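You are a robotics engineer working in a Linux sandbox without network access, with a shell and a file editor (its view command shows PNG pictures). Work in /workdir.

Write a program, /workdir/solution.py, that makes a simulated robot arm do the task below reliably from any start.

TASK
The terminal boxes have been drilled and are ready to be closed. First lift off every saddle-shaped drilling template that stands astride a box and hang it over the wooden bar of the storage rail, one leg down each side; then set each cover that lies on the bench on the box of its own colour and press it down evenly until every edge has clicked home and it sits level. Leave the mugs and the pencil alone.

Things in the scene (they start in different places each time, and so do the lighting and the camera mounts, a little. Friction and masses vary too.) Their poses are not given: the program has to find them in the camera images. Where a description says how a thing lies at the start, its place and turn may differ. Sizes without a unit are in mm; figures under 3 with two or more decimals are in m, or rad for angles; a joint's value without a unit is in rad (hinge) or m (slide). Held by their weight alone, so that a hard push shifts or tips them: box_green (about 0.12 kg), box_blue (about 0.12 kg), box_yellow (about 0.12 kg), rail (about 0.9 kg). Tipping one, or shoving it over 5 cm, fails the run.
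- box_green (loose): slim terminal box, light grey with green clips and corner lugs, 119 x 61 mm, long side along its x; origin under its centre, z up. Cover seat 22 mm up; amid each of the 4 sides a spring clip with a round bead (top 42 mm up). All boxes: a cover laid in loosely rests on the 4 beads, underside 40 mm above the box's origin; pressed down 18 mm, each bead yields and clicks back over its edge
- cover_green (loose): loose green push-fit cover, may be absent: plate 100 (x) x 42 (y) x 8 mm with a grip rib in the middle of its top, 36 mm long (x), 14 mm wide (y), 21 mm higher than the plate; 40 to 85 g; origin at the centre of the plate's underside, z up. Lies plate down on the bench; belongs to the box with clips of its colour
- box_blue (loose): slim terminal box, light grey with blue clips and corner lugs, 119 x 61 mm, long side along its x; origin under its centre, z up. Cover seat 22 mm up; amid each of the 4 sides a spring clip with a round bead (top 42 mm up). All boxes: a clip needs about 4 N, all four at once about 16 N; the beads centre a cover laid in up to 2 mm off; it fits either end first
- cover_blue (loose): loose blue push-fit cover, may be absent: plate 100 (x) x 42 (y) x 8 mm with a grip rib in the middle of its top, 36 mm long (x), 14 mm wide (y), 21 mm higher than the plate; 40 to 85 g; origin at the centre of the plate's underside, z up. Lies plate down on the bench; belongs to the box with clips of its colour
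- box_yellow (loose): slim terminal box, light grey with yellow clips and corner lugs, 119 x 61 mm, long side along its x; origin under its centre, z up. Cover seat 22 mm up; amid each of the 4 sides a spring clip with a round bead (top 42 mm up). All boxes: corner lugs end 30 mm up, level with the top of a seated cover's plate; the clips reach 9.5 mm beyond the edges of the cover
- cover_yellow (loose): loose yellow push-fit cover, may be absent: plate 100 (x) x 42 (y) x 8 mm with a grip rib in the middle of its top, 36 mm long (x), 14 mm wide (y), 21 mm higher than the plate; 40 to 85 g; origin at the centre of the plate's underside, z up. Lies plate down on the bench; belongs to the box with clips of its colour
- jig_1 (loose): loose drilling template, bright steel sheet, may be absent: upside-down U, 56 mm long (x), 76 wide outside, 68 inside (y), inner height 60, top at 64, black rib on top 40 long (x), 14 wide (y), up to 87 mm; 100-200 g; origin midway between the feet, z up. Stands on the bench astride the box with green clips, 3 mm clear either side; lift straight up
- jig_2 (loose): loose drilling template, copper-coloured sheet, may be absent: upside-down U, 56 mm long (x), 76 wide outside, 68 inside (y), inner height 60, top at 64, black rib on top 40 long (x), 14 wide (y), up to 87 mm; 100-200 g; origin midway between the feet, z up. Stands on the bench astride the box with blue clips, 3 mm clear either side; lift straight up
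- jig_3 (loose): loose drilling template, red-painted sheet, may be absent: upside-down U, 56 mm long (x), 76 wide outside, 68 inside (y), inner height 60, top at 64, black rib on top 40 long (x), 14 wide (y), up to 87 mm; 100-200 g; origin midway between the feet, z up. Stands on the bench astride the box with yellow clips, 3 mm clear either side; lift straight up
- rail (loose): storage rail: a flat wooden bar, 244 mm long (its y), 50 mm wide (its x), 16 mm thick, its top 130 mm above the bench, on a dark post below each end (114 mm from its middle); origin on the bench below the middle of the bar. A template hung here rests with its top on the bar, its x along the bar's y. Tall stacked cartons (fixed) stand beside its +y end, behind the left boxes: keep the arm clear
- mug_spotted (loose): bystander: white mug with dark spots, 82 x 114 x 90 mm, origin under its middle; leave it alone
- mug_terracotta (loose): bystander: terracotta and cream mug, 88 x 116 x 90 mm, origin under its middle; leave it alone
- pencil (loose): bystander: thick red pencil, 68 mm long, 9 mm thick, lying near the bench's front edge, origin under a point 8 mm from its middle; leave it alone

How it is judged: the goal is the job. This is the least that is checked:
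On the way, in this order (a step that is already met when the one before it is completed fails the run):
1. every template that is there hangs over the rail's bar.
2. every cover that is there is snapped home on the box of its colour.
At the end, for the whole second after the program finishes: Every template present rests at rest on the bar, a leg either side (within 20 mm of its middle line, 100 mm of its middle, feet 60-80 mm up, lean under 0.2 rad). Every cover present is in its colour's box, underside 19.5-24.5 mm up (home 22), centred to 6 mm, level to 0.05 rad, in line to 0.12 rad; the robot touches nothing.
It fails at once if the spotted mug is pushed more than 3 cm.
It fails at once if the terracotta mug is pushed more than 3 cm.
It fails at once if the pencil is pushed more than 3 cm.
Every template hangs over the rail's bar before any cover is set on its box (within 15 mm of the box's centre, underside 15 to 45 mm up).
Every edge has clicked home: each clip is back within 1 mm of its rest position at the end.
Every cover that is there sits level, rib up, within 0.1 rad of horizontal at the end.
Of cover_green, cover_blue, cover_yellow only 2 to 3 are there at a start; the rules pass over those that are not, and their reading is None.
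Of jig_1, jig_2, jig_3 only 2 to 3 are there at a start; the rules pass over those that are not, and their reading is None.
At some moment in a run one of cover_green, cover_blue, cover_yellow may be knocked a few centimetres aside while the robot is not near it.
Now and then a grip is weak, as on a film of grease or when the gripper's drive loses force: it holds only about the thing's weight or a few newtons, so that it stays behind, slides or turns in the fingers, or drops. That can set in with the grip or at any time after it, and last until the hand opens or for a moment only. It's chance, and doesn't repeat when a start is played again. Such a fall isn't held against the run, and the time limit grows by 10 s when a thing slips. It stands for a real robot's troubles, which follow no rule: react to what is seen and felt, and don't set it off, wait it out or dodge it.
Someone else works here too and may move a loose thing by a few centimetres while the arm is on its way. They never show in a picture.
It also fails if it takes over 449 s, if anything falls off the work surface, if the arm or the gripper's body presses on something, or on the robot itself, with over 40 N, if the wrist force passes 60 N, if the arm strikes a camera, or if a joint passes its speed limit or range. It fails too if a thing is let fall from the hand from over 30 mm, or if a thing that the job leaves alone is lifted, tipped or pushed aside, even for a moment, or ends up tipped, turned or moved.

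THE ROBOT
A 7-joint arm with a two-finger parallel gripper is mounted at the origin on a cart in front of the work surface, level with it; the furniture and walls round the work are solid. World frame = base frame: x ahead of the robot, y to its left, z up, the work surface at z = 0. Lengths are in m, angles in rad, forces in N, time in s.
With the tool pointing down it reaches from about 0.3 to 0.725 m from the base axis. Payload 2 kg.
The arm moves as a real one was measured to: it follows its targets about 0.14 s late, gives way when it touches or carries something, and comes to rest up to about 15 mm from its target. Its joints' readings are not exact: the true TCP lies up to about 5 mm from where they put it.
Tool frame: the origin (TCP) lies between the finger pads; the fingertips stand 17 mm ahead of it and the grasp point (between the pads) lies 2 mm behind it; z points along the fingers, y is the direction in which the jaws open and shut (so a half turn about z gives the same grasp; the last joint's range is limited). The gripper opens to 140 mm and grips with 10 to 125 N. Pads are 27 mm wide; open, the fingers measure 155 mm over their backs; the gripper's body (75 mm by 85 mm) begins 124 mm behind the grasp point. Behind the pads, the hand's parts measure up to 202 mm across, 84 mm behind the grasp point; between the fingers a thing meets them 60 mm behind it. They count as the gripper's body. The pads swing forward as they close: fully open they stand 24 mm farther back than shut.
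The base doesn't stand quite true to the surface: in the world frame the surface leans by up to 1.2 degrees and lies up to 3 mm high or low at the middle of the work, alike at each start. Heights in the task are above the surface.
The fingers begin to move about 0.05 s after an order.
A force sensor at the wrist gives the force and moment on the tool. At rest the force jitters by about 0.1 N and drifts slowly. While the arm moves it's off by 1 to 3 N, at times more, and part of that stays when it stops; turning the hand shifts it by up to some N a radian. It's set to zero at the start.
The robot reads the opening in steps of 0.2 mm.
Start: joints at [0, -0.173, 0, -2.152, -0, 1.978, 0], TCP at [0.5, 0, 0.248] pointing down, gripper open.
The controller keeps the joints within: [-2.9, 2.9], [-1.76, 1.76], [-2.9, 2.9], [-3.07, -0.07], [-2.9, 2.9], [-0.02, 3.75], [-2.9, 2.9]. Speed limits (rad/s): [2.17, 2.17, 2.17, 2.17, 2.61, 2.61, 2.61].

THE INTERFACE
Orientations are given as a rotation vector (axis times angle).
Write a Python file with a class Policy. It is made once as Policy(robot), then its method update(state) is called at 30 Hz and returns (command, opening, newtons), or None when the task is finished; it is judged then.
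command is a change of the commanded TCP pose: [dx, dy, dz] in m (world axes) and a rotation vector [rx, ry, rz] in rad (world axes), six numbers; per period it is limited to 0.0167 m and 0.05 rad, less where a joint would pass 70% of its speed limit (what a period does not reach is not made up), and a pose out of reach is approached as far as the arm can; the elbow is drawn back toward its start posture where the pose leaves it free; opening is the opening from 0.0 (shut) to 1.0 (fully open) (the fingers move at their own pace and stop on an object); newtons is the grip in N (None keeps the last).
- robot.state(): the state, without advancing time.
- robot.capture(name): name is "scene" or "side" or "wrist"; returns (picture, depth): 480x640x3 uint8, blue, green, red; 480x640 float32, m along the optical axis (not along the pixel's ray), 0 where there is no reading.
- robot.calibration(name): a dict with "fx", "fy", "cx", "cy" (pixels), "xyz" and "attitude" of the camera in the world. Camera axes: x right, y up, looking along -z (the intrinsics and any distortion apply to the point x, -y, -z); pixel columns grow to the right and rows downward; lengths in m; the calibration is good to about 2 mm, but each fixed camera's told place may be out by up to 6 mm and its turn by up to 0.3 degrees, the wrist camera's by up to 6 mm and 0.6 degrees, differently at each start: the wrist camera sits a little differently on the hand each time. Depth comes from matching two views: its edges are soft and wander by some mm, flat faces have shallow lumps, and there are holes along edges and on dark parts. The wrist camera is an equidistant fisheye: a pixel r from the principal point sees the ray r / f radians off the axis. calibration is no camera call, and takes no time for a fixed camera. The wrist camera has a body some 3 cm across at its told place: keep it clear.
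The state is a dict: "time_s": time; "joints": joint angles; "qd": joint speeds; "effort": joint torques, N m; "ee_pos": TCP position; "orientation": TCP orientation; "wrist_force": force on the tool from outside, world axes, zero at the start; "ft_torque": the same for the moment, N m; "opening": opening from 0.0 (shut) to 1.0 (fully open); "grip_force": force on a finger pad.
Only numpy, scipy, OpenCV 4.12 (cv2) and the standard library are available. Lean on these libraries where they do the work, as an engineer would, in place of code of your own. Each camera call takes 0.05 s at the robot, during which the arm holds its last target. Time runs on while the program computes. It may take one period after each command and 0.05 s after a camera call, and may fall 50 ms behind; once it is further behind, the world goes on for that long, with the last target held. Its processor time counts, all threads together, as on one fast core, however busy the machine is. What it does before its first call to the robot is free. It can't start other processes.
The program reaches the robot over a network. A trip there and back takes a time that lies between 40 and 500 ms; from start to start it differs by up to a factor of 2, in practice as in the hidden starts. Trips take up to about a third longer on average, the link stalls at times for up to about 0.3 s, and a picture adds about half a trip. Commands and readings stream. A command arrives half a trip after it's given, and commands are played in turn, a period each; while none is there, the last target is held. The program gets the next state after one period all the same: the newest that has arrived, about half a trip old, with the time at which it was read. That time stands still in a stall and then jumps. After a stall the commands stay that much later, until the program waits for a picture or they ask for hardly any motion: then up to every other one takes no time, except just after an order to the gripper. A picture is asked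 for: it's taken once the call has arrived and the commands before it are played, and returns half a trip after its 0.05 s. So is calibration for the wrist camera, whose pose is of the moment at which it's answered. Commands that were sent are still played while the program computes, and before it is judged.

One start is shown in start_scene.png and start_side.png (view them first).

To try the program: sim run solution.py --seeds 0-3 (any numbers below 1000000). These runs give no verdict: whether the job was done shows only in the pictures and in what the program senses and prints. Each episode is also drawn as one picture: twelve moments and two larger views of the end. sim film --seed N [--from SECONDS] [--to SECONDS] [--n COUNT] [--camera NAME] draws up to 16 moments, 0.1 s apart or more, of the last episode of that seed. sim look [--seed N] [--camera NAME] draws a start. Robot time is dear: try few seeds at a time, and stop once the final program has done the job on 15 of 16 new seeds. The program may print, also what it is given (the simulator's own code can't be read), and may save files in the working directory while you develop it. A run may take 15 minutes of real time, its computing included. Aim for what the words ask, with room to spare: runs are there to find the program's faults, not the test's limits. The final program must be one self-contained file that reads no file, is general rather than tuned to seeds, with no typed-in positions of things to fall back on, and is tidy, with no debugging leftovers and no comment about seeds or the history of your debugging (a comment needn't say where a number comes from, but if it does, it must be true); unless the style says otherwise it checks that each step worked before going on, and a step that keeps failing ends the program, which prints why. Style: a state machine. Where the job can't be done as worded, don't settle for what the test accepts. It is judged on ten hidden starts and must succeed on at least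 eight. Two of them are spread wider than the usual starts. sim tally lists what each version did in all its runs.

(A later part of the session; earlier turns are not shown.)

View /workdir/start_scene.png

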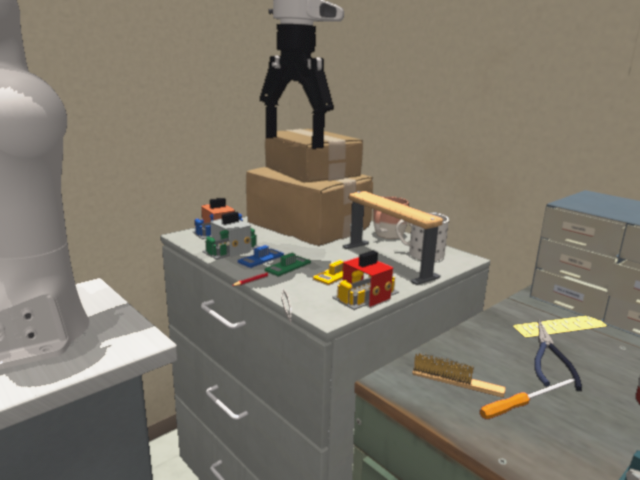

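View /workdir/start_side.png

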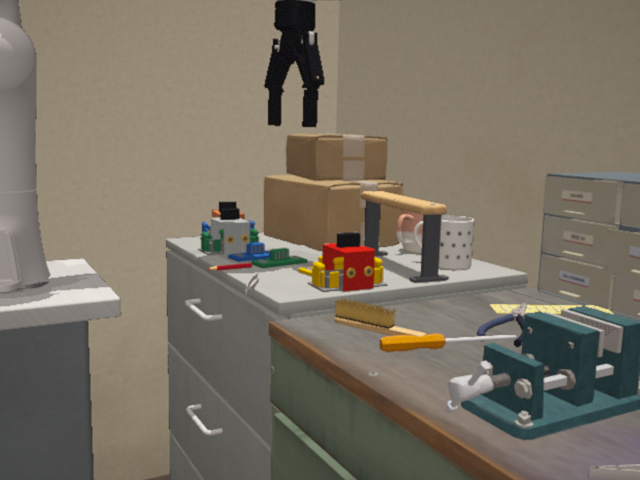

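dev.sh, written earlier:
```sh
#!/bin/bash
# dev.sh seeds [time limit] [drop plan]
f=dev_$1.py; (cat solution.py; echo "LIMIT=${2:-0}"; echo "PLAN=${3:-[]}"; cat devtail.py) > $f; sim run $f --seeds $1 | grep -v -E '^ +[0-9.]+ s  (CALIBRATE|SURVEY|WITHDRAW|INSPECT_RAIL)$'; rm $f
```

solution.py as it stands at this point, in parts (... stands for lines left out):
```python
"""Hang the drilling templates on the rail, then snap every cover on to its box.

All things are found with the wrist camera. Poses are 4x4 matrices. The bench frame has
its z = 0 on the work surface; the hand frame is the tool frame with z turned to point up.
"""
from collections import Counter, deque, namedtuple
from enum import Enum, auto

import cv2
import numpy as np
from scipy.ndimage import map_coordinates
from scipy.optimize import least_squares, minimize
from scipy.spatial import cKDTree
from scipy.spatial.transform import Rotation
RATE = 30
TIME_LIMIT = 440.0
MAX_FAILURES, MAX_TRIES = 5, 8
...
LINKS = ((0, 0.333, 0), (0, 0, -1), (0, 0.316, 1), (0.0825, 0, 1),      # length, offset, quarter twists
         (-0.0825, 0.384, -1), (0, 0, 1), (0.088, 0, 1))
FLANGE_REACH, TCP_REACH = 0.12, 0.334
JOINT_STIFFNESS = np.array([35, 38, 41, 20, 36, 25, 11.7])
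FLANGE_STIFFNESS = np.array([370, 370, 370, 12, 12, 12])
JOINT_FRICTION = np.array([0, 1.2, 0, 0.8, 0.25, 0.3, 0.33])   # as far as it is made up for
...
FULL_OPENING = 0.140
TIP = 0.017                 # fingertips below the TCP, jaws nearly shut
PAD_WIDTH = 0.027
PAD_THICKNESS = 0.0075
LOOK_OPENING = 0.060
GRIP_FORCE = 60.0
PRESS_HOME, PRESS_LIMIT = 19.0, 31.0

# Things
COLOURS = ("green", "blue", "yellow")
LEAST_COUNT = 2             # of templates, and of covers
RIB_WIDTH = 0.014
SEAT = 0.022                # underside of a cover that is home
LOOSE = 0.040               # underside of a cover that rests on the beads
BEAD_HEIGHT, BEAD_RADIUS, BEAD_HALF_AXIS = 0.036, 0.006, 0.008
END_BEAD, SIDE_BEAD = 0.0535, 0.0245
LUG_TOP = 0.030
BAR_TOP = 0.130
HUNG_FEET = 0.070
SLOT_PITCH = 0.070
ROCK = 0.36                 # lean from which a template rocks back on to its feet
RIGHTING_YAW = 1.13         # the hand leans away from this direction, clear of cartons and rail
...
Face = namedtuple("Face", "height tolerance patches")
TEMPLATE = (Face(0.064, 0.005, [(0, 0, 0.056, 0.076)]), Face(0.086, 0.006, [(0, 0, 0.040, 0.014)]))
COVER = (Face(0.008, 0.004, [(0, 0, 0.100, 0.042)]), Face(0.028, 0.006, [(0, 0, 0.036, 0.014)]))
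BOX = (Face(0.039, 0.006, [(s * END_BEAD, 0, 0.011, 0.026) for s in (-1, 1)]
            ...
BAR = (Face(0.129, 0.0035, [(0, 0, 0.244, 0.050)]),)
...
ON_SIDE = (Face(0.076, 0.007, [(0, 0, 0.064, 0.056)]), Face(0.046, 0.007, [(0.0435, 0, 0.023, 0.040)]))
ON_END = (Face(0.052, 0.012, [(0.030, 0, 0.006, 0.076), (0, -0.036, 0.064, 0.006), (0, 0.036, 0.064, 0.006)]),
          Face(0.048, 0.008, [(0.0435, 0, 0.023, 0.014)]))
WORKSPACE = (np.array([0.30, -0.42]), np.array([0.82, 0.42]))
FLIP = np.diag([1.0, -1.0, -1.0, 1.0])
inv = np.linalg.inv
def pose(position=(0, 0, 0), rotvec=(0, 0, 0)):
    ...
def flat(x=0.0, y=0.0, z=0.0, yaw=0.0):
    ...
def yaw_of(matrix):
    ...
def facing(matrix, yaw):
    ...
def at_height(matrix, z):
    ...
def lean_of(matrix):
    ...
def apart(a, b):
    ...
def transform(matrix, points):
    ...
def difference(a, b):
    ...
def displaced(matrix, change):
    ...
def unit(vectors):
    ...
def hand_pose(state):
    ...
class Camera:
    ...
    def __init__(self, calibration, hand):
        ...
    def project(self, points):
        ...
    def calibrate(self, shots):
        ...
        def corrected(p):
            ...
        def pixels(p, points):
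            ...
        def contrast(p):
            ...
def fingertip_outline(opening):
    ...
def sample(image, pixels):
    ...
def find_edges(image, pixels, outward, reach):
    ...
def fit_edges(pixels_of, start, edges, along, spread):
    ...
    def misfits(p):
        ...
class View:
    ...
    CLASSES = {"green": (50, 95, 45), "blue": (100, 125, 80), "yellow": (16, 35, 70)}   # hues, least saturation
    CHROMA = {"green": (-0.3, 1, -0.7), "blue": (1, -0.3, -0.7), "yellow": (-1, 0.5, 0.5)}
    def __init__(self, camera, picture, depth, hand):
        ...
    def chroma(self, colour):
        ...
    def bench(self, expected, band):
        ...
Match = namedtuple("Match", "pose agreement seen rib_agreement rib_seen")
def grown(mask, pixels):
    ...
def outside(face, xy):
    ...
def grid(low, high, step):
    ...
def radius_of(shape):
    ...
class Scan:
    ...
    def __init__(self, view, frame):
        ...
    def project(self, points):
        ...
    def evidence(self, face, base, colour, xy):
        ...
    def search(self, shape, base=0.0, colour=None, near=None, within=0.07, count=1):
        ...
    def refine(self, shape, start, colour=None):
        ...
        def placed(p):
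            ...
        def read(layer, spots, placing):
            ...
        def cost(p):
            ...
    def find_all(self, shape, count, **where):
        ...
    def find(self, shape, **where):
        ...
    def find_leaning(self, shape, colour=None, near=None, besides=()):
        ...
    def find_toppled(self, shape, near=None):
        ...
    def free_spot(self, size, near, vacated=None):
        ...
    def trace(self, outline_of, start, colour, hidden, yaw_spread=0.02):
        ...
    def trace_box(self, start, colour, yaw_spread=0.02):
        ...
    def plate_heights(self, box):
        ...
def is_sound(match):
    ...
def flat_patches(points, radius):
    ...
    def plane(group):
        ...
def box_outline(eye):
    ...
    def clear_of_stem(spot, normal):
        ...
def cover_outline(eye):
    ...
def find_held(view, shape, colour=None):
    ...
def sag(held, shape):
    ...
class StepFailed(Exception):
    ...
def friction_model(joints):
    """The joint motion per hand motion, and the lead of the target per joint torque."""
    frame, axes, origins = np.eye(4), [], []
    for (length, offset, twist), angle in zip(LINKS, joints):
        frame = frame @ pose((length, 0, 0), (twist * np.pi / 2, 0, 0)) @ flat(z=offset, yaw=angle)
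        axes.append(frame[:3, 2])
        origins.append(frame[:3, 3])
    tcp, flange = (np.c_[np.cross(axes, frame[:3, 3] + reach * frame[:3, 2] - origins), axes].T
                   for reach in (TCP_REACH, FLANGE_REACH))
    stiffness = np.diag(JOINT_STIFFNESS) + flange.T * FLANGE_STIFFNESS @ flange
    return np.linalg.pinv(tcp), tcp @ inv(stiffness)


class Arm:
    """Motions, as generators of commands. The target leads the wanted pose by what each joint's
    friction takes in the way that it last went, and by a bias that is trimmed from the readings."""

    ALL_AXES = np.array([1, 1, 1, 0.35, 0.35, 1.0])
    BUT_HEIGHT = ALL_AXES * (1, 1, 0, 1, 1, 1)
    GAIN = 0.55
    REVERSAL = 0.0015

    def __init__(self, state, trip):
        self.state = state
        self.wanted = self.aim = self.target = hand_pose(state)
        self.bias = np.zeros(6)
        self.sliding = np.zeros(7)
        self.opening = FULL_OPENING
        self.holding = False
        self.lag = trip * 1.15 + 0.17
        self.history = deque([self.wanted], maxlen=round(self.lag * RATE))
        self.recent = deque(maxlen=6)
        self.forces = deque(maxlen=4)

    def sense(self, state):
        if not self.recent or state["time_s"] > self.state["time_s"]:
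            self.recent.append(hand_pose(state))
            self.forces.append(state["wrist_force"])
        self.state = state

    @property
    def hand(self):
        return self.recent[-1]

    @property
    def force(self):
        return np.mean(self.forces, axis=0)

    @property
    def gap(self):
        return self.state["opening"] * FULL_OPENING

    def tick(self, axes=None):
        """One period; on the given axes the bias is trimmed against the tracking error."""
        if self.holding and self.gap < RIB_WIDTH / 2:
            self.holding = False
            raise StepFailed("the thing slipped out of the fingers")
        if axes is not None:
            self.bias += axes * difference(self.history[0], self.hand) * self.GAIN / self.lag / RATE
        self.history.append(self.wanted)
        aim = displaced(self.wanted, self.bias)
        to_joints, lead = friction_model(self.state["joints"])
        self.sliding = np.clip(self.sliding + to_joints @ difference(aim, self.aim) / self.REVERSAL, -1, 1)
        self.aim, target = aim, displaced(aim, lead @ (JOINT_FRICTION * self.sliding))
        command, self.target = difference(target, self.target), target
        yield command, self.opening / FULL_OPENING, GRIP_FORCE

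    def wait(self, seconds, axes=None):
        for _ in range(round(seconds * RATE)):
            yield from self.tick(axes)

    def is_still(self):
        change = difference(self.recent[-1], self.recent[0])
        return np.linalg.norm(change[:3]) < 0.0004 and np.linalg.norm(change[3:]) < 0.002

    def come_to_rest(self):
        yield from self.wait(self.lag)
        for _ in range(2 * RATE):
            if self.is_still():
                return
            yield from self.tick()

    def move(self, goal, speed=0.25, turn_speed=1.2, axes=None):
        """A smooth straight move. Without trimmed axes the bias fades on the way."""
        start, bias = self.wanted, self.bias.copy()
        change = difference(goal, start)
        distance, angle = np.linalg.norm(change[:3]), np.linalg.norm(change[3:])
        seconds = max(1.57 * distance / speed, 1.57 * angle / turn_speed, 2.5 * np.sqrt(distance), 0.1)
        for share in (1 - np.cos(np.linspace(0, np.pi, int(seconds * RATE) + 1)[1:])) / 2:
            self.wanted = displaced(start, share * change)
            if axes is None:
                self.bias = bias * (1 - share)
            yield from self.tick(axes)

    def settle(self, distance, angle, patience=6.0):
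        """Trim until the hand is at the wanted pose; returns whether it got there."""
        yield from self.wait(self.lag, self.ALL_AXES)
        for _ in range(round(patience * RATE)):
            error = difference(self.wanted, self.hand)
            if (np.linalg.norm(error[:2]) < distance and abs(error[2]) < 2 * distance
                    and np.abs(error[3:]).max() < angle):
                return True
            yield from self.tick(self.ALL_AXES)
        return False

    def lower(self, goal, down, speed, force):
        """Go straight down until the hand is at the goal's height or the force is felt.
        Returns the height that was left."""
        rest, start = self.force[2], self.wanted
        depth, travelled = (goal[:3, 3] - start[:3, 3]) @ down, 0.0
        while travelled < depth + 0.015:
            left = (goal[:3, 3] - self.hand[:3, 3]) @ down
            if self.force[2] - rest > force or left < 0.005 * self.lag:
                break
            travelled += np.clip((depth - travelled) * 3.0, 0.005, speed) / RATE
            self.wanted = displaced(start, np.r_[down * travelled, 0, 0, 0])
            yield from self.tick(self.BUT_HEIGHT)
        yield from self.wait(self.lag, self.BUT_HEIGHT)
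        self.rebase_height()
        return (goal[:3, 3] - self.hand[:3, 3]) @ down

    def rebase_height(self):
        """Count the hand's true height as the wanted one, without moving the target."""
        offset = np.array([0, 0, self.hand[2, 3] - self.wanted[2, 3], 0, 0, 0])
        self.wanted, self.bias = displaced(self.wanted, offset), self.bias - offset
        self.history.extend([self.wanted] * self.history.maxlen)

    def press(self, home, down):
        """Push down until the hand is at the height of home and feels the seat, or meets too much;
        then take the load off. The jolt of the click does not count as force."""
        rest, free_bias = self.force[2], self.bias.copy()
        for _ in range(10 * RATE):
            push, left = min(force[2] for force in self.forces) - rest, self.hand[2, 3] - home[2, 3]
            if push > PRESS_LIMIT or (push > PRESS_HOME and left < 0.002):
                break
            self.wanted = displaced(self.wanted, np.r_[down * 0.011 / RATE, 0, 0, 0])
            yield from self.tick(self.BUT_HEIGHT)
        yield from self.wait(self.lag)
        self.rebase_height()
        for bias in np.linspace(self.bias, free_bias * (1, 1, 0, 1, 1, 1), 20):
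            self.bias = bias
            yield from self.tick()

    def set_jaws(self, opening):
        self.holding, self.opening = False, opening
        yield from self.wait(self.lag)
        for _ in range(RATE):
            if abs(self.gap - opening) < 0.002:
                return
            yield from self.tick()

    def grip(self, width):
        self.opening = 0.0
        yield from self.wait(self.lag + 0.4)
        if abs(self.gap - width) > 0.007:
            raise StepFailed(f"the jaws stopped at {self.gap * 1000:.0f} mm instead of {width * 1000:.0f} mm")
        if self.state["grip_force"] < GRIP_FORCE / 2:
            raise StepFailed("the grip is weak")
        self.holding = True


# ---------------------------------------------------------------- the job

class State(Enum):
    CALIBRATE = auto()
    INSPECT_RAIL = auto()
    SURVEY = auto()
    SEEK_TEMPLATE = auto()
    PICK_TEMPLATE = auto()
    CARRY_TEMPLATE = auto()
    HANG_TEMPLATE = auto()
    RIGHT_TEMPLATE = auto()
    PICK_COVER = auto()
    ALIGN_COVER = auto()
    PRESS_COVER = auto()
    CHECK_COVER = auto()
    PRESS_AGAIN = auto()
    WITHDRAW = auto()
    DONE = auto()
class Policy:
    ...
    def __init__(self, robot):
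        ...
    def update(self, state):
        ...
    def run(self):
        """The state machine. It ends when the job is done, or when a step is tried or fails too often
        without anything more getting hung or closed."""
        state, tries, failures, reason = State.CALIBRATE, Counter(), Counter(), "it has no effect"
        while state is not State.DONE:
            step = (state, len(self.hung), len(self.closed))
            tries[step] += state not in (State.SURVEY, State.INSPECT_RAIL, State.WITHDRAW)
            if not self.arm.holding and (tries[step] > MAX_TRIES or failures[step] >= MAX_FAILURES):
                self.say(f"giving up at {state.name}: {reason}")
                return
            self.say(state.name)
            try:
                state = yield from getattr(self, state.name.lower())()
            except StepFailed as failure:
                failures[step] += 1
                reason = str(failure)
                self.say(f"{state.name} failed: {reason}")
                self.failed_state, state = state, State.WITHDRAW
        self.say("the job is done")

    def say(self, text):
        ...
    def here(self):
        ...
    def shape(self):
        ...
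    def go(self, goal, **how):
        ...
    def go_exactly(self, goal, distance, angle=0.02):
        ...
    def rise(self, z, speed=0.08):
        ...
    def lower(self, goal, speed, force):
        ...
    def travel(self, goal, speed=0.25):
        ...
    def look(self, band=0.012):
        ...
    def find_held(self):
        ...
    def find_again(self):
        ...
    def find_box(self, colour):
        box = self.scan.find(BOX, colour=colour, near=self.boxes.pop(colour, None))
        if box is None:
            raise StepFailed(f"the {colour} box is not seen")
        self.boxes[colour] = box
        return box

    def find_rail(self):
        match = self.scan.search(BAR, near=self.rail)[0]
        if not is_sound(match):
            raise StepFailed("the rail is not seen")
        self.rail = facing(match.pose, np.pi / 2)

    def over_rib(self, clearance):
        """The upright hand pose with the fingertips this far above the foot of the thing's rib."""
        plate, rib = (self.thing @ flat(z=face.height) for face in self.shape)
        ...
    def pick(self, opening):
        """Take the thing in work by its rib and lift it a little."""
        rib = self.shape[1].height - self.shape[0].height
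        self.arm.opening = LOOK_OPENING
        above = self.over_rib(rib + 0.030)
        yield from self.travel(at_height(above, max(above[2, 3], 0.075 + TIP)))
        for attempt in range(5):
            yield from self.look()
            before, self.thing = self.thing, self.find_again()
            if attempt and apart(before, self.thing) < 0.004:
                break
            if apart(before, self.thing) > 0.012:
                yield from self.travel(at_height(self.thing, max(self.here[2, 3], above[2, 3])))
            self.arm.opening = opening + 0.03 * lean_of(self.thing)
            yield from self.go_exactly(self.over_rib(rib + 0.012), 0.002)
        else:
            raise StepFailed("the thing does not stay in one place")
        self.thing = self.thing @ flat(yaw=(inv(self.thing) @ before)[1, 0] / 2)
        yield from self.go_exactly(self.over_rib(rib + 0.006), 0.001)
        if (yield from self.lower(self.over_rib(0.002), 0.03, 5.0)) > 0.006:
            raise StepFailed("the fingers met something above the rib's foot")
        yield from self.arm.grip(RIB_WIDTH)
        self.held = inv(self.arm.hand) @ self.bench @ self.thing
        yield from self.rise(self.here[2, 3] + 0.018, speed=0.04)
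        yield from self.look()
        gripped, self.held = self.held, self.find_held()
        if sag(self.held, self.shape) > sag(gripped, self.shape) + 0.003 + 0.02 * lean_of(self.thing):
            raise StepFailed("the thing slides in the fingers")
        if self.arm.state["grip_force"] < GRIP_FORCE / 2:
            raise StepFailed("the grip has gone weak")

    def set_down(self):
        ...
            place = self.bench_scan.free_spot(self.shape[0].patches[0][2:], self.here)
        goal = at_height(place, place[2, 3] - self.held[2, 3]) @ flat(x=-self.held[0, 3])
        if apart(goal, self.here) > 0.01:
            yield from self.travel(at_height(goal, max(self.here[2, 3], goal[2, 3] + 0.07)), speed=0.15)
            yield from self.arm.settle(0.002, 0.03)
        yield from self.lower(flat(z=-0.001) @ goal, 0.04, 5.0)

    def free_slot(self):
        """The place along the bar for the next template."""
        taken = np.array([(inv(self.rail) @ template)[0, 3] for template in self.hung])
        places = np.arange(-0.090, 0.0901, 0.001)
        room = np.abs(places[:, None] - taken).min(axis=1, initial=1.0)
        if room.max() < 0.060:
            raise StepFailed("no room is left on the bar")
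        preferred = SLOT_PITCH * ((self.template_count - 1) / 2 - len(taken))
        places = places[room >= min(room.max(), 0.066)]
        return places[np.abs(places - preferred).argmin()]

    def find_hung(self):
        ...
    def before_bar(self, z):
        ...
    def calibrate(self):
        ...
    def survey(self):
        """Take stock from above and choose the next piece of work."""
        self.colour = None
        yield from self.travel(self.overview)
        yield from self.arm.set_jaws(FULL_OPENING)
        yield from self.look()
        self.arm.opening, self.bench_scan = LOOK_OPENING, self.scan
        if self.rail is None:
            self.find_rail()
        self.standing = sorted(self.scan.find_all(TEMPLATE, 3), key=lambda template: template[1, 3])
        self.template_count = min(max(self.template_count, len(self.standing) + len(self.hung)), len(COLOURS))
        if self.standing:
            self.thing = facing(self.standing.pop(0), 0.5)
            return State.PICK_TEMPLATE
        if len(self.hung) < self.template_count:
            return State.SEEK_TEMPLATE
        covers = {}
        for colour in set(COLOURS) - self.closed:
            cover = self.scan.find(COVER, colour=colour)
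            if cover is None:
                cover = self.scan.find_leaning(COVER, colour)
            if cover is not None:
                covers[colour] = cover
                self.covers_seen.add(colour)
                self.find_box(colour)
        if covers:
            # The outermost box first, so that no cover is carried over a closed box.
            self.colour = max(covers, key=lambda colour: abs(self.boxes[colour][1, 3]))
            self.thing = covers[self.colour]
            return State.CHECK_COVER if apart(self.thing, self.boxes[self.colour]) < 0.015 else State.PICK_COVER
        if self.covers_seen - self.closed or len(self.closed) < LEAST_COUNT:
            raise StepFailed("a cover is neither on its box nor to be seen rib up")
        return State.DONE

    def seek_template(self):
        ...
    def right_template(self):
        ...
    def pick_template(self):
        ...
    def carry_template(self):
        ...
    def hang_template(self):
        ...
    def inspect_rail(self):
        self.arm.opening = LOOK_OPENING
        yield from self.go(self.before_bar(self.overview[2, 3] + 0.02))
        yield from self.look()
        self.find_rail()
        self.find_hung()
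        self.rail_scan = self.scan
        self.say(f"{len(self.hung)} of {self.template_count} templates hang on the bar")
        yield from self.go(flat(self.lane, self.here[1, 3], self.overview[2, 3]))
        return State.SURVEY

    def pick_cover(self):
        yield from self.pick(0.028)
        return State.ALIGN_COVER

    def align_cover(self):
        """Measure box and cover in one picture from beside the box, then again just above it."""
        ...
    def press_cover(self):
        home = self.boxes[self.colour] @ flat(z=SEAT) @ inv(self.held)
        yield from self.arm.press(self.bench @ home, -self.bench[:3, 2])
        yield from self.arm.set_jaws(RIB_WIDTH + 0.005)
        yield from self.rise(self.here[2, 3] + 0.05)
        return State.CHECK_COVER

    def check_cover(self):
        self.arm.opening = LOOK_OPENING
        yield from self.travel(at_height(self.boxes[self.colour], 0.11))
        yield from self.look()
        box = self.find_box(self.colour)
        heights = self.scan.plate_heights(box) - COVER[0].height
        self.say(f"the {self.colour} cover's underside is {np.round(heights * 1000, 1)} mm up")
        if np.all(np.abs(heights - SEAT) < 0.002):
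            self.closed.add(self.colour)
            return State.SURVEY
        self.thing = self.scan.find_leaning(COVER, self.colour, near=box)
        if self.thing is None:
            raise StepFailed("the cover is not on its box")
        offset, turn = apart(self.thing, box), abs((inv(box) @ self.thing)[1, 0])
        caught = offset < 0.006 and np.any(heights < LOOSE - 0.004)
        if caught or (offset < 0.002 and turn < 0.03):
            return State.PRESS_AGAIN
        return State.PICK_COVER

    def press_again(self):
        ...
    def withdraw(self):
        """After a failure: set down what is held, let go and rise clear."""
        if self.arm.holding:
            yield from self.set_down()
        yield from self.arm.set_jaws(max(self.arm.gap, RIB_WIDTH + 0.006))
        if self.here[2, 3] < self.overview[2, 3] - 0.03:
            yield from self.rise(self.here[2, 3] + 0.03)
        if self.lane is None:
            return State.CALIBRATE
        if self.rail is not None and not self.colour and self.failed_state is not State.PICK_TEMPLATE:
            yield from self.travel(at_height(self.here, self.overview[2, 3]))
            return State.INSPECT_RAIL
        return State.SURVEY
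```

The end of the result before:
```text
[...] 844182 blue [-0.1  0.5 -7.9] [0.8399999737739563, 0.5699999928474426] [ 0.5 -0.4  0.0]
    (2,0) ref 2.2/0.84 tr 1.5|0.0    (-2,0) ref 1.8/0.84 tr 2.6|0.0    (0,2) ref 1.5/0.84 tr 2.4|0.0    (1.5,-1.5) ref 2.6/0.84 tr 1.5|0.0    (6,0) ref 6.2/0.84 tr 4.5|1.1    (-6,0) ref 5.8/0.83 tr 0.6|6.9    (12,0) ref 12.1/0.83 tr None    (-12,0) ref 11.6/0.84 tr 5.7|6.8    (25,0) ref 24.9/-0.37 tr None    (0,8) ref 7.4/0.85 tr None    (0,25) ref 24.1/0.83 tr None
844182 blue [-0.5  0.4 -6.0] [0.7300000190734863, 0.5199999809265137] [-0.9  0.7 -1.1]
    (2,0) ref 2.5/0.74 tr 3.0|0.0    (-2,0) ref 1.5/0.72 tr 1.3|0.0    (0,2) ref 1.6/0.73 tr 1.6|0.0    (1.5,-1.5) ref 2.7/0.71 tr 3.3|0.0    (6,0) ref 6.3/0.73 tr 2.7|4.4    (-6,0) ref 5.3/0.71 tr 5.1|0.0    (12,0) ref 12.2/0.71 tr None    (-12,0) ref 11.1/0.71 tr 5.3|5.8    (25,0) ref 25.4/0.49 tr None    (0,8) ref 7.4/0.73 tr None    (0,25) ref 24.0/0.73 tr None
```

```bash
cd /workdir; python3 - <<'E'
s=open('solution.py').read()
def rep(a,b):
    global s
    assert s.count(a)==1,a
    s=s.replace(a,b)
a=s.index("    def pick_cover(");b=s.index("    def check_cover(")
s=s[:a]+'''    def measure_box(self):
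        yield from self.look_into_box()
        self.trace_box()
        return State.PICK_COVER

    def pick_cover(self):
        yield from self.pick(0.028)
        return State.ALIGN_COVER

    def align_cover(self):
        """Bring the cover just above its box and take out what is left of the offset."""
        if sag(self.held, COVER) > 0.010 or abs(self.held[2, 0]) > 0.1:
            raise StepFailed("the cover has slid or turned in the fingers")
        box = self.boxes[self.colour]
        yield from self.travel(box @ flat(z=COVER_CLEARANCE) @ inv(self.held))
        yield from self.go_exactly(box @ flat(z=LOOSE + 0.009) @ inv(self.held), 0.0012)
        yield from self.look()
        held, match = self.find_held(), self.scan.refine(BOX, box, self.colour)
        slid, moved = difference(held, self.held), difference(match.pose, box)
        self.say(f"align slid {(slid*1e3).round(1)} {(moved*1e3).round(1)} {match.agreement:.2f}")
        if abs(slid[2]) > 0.0015 or abs(slid[4]) > 0.05:
            self.held = held
            return State.REMEASURE
        if match.agreement < 0.55 or np.hypot(*moved[:2]) > 0.005 or abs(moved[5]) > 0.035:
            return State.REMEASURE
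        box = flat(*moved[:2]) @ box
        traced = self.scan.trace_box(box, self.colour, yaw_spread=0.001)
        if traced is not None and apart(traced, box) < 0.002:
            self.say(f"trace {(difference(traced, box)*1e3).round(1)}")
            box = traced
        self.boxes[self.colour] = box
        if not (yield from self.go_exactly(box @ flat(z=LOOSE + 0.005) @ inv(self.held), 0.0006, 0.012)):
            return State.ALIGN_COVER
        return State.PRESS_COVER

    def remeasure(self):
        """The box or the held cover has shifted: measure both in one picture, from beside the box."""
        box = self.boxes[self.colour]
        yield from self.travel(flat(-0.004, -0.06 * np.sign(box[1, 3]), COVER_CLEARANCE) @ box @ inv(self.held))
        yield from self.look()
        self.held = self.find_held()
        self.find_box(self.colour)
        self.trace_box()
        return State.ALIGN_COVER

    def press_cover(self):
        home = self.bench @ self.boxes[self.colour] @ flat(z=SEAT) @ inv(self.held)
        yield from self.arm.press(home, -self.bench[:3, 2])
        if self.arm.hand[2, 3] - home[2, 3] > LOOSE - SEAT - 0.003:
            self.say("the cover sticks on top of the beads")
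            return State.REMEASURE
        yield from self.arm.set_jaws(RIB_WIDTH + 0.005)
        yield from self.rise(self.here[2, 3] + 0.05)
        return State.CHECK_COVER

'''+s[b:]
rep('''        self.arm.opening = LOOK_OPENING
        yield from self.travel(at_height(self.boxes[self.colour], 0.11))
        yield from self.look()
        box = self.find_box(self.colour)
''','''        box = yield from self.look_into_box()
''')
rep('''    def find_rail(self):
        match = self.scan.search(BAR, near=self.rail)[0]
        if not is_sound(match):
''','''    def look_into_box(self):
        self.arm.opening = LOOK_OPENING
        yield from self.travel(at_height(self.boxes[self.colour], 0.11))
        yield from self.look()
        return self.find_box(self.colour)

    def trace_box(self):
        box = self.scan.trace_box(self.boxes[self.colour], self.colour)
        if box is not None:
            self.boxes[self.colour] = box

    def find_rail(self):
        match = self.scan.search(BAR, near=self.rail)[0]
        if match.agreement < 0.4 or match.seen < 0.2 - 0.06 * len(self.hung):
''')
rep("else State.PICK_COVER\n        if self.covers_seen","else State.MEASURE_BOX\n        if self.covers_seen")
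rep("    PICK_COVER = auto()\n    ALIGN_COVER = auto()\n","    MEASURE_BOX = auto()\n    PICK_COVER = auto()\n    ALIGN_COVER = auto()\n    REMEASURE = auto()\n")
rep("BEAD_HEIGHT, BEAD_RADIUS, BEAD_HALF_AXIS =","COVER_CLEARANCE = 0.057     # underside of a cover that is carried\nBEAD_HEIGHT, BEAD_RADIUS, BEAD_HALF_AXIS =")
rep('''            if not self.arm.holding and (tries[step] > MAX_TRIES or failures[step] >= MAX_FAILURES):
''','''            if tries[step] > MAX_TRIES or failures[step] >= MAX_FAILURES:
                with suppress(StepFailed):
                    yield from self.let_go()
''')
rep("from enum import","from contextlib import suppress\nfrom enum import")
rep('''        """After a failure: set down what is held, let go and rise clear."""
        if self.arm.holding:
            yield from self.set_down()
        yield from self.arm.set_jaws(max(self.arm.gap, RIB_WIDTH + 0.006))
        if self.here[2, 3] < self.overview[2, 3] - 0.03:
            yield from self.rise(self.here[2, 3] + 0.03)
''','''        """After a failure: get the hand free, then take stock anew."""
        yield from self.let_go()
''')
rep('''    def free_slot(self):''','''    def let_go(self):
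        """Set down what is held, open and rise clear."""
        if self.arm.holding:
            yield from self.set_down()
        yield from self.arm.set_jaws(max(self.arm.opening, self.arm.gap + 0.008, RIB_WIDTH + 0.006))
        if self.here[2, 3] < self.overview[2, 3] - 0.03:
            yield from self.rise(self.here[2, 3] + 0.03)

    def free_slot(self):''')
rep('''self.before_bar(self.overview[2, 3] + 0.02))''','''self.before_bar(self.overview[2, 3] + 0.02) @ flat(x=0.03))''')
rep("max(self.arm.opening, self.arm.gap + 0.008, RIB_WIDTH + 0.006)","np.clip(self.arm.gap + 0.008, RIB_WIDTH + 0.006, FULL_OPENING)")
rep("The state machine. It ends","The state machine. It ends")
open('solution.py','w').write(s)
E
sed -i 's/|INSPECT_RAIL)/|INSPECT_RAIL|MEASURE_BOX|CHECK_COVER|PRESS_COVER)/' dev.sh
./dev.sh 7 0 "[('ALIGN_COVER',1.2),('ALIGN_COVER',3.),('ALIGN_COVER',2.2)]" > o5.txt & ./dev.sh 8-10 > o6.txt; wait; cat o5.txt o6.txt
```

```text
seed 7: ran (266.9 s, 13.92 s of it while the program computed)
  peaks (forces smoothed over 0.04 s; joint_speed as a share of its limit): {'wrist_N': 23.07, 'joint_speed': 0.46}; upsets: ['cover_blue knocked at 33.3 s']
  printed:
       5.0 s  PICK_TEMPLATE
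      16.9 s  CARRY_TEMPLATE
      21.1 s  HANG_TEMPLATE
      34.7 s  1 of 2 templates hang on the bar
      39.3 s  PICK_TEMPLATE
      51.9 s  CARRY_TEMPLATE
      57.2 s  HANG_TEMPLATE
      71.0 s  2 of 2 templates hang on the bar
      80.9 s  PICK_COVER
      94.0 s  ALIGN_COVER
       INJECT drop ALIGN_COVER 1.2 [465.  14.  80.]
      95.9 s  ALIGN_COVER failed: the thing slipped out of the fingers
     105.6 s  PICK_COVER
     114.5 s  PICK_COVER failed: the fingers met something above the rib's foot
     124.1 s  PICK_COVER
     136.8 s  ALIGN_COVER
     136.8 s  ALIGN_COVER failed: the cover has slid or turned in the fingers
     150.4 s  PICK_COVER
     162.8 s  ALIGN_COVER
       INJECT drop ALIGN_COVER 3.0 [ 446. -251.   69.]
     172.0 s  align slid [   1.7    0.3  -12.7    0.2 -139.7   -2.3] [-0.9  0.7  0.   0.   0.  -0. ] 0.24
     172.0 s  REMEASURE
     174.5 s  ALIGN_COVER
     174.5 s  ALIGN_COVER failed: the cover has slid or turned in the fingers
     190.3 s  PICK_COVER
     202.4 s  ALIGN_COVER
       INJECT drop ALIGN_COVER 2.2 [ 442. -232.   79.]
     208.3 s  align slid [-0.4 -0.3 -4.9  0.   0.  11.9] [ 0.2 -0.2  0.   0.   0.   0.7] 0.76
     208.3 s  REMEASURE
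     210.4 s  ALIGN_COVER
     214.2 s  align slid [0.1 0.2 0.1 0.  0.  3.6] [ 0.4  0.3  0.   0.   0.  -8.5] 0.85
     214.2 s  trace [-0.1 -0.1  0.   0.   0.   1. ]
     224.9 s  the yellow cover's underside is [22.2 22.5 22.6 22.4] mm up
     233.4 s  PICK_COVER
     245.8 s  ALIGN_COVER
     250.7 s  align slid [ 0.4  0.2  0.1  0.   0.  11.3] [ 0.6 -0.5  0.   0.   0.   3.9] 0.82
     250.7 s  trace [-0.6  0.   0.   0.   0.  -0.2]
     260.8 s  the blue cover's underside is [22.8 22.7 22.6 22.4] mm up
     264.6 s  the job is done
    LOG data/r_859097.pkl
seed 7 drawn, picture: /workdir/pics/film_19_7.png
1 run
seed 8: ran (202.38 s, 11.88 s of it while the program computed)
  peaks (forces smoothed over 0.04 s; joint_speed as a share of its limit): {'wrist_N': 23.03, 'joint_speed': 0.46}; upsets: ['rail was moved 16 mm at 7.8 s', 'cover_yellow knocked at 18.8 s']
  printed:
       4.7 s  PICK_TEMPLATE
      15.6 s  CARRY_TEMPLATE
      19.3 s  HANG_TEMPLATE
      30.0 s  1 of 3 templates hang on the bar
      34.1 s  PICK_TEMPLATE
      44.8 s  CARRY_TEMPLATE
      48.7 s  HANG_TEMPLATE
      59.6 s  2 of 3 templates hang on the bar
      63.8 s  PICK_TEMPLATE
      74.7 s  CARRY_TEMPLATE
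      79.4 s  HANG_TEMPLATE
      91.5 s  3 of 3 templates hang on the bar
     100.8 s  PICK_COVER
     109.0 s  PICK_COVER failed: the grip is weak
     118.8 s  PICK_COVER
     128.3 s  PICK_COVER failed: the thing slides in the fingers
     137.8 s  PICK_COVER
     147.5 s  ALIGN_COVER
     152.1 s  align slid [ 0.8 -0.1  0.   0.   0.  -0.7] [ 0.2 -0.5  0.   0.   0.  -5.9] 0.83
     152.1 s  trace [-0.3  0.2  0.   0.   0.  -0.3]
     162.8 s  the yellow cover's underside is [22.6 22.6 22.5 22.4] mm up
     171.5 s  PICK_COVER
     181.5 s  ALIGN_COVER
     186.5 s  align slid [-0.5 -0.1 -0.   0.   0.  -3. ] [ 0.3 -0.5  0.   0.   0.  -1.6] 0.79
     186.5 s  trace [ 0.   0.2  0.   0.   0.  -0.4]
     196.7 s  the blue cover's underside is [22.6 22.6 22.4 22.4] mm up
     200.2 s  the job is done
    LOG data/r_987618.pkl
seed 9: ran (147.88 s, 6.97 s of it while the program computed)
  peaks (forces smoothed over 0.04 s; joint_speed as a share of its limit): {'wrist_N': 23.45, 'joint_speed': 0.46}; upsets: ['rail was moved 22 mm at 7.9 s', 'cover_blue knocked at 43.2 s']
  printed:
       4.9 s  PICK_TEMPLATE
      16.0 s  CARRY_TEMPLATE
      19.5 s  HANG_TEMPLATE
      30.0 s  1 of 2 templates hang on the bar
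      35.1 s  PICK_TEMPLATE
      46.7 s  CARRY_TEMPLATE
      52.2 s  HANG_TEMPLATE
      63.9 s  2 of 2 templates hang on the bar
      74.3 s  PICK_COVER
      86.1 s  ALIGN_COVER
      94.6 s  align slid [ 0.7 -0.5 -0.1  0.   0.  -3.6] [0.1 0.1 0.  0.  0.  0.7] 0.75
      94.6 s  trace [-0.   0.3  0.   0.   0.  -0.8]
     105.4 s  the blue cover's underside is [22.2 22.2 22.2 22.6] mm up
     113.9 s  PICK_COVER
     125.8 s  ALIGN_COVER
     131.5 s  align slid [ 0.9 -1.4 -0.   0.   0.  -5.4] [ 0.  -0.5  0.   0.   0.   1. ] 0.75
     131.5 s  trace [ 0.3  0.2  0.   0.   0.  -0.6]
     141.9 s  the green cover's underside is [22.3 22.1 22.4 22.5] mm up
     145.7 s  the job is done
    LOG data/r_205306.pkl
seed 10: ran (217.92 s, 8.93 s of it while the program computed)
  peaks (forces smoothed over 0.04 s; joint_speed as a share of its limit): {'wrist_N': 34.75, 'joint_speed': 0.46}; upsets: ['cover_blue knocked at 17.9 s']
  printed:
       5.4 s  PICK_TEMPLATE
      17.7 s  CARRY_TEMPLATE
      21.3 s  HANG_TEMPLATE
      32.7 s  1 of 2 templates hang on the bar
      37.6 s  PICK_TEMPLATE
      49.8 s  CARRY_TEMPLATE
      55.0 s  HANG_TEMPLATE
      66.9 s  2 of 2 templates hang on the bar
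      77.4 s  PICK_COVER
      90.1 s  ALIGN_COVER
      97.2 s  align slid [ 1.   0.3 -0.   0.   0.  11.5] [ 0.5 -0.   0.   0.   0.  -4. ] 0.80
      97.2 s  trace [-0.4  0.   0.   0.   0.  -0.3]
     108.1 s  the yellow cover's underside is [22.2 22.3 22.4 22.4] mm up
     117.6 s  PICK_COVER
     130.4 s  ALIGN_COVER
     140.0 s  align slid [0.4 0.  0.  0.  0.  3. ] [-0.4  0.5  0.   0.   0.   7.5] 0.71
     140.0 s  trace [ 0.4 -1.   0.   0.   0.   1.2]
     147.3 s  the cover sticks on top of the beads
     147.3 s  REMEASURE
     149.8 s  ALIGN_COVER
     154.0 s  align slid [ 0.4 -0.1  0.1  0.   0.  -5.4] [ 0.5 -0.5  0.   0.   0.  -8.7] 0.79
     154.0 s  trace [-0.2  0.6  0.   0.   0.   1.9]
     160.5 s  ALIGN_COVER
     162.4 s  align slid [ 0.4 -0.1  0.1  0.   0.   1.6] [-0.2  0.4  0.   0.   0.   6.7] 0.79
     162.4 s  trace [-0.1 -0.2  0.   0.   0.  -0.3]
     172.9 s  the blue cover's underside is [22.3 22.3 22.6 22.3] mm up
     181.2 s  PICK_COVER
     194.5 s  ALIGN_COVER
     201.0 s  align slid [ 0.2  0.3  0.   0.   0.  16.2] [ 0.4 -0.3  0.   0.   0.  -6.7] 0.81
     201.0 s  trace [-0.1  0.3  0.   0.   0.  -0.6]
     211.9 s  the green cover's underside is [22.3 22.5 22.6 22.3] mm up
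     215.9 s  the job is done
    LOG data/r_597185.pkl
seed 8 drawn, picture: /workdir/pics/film_22_8.png
seed 9 drawn, picture: /workdir/pics/film_22_9.png
seed 10 drawn, picture: /workdir/pics/film_22_10.png
3 run
```

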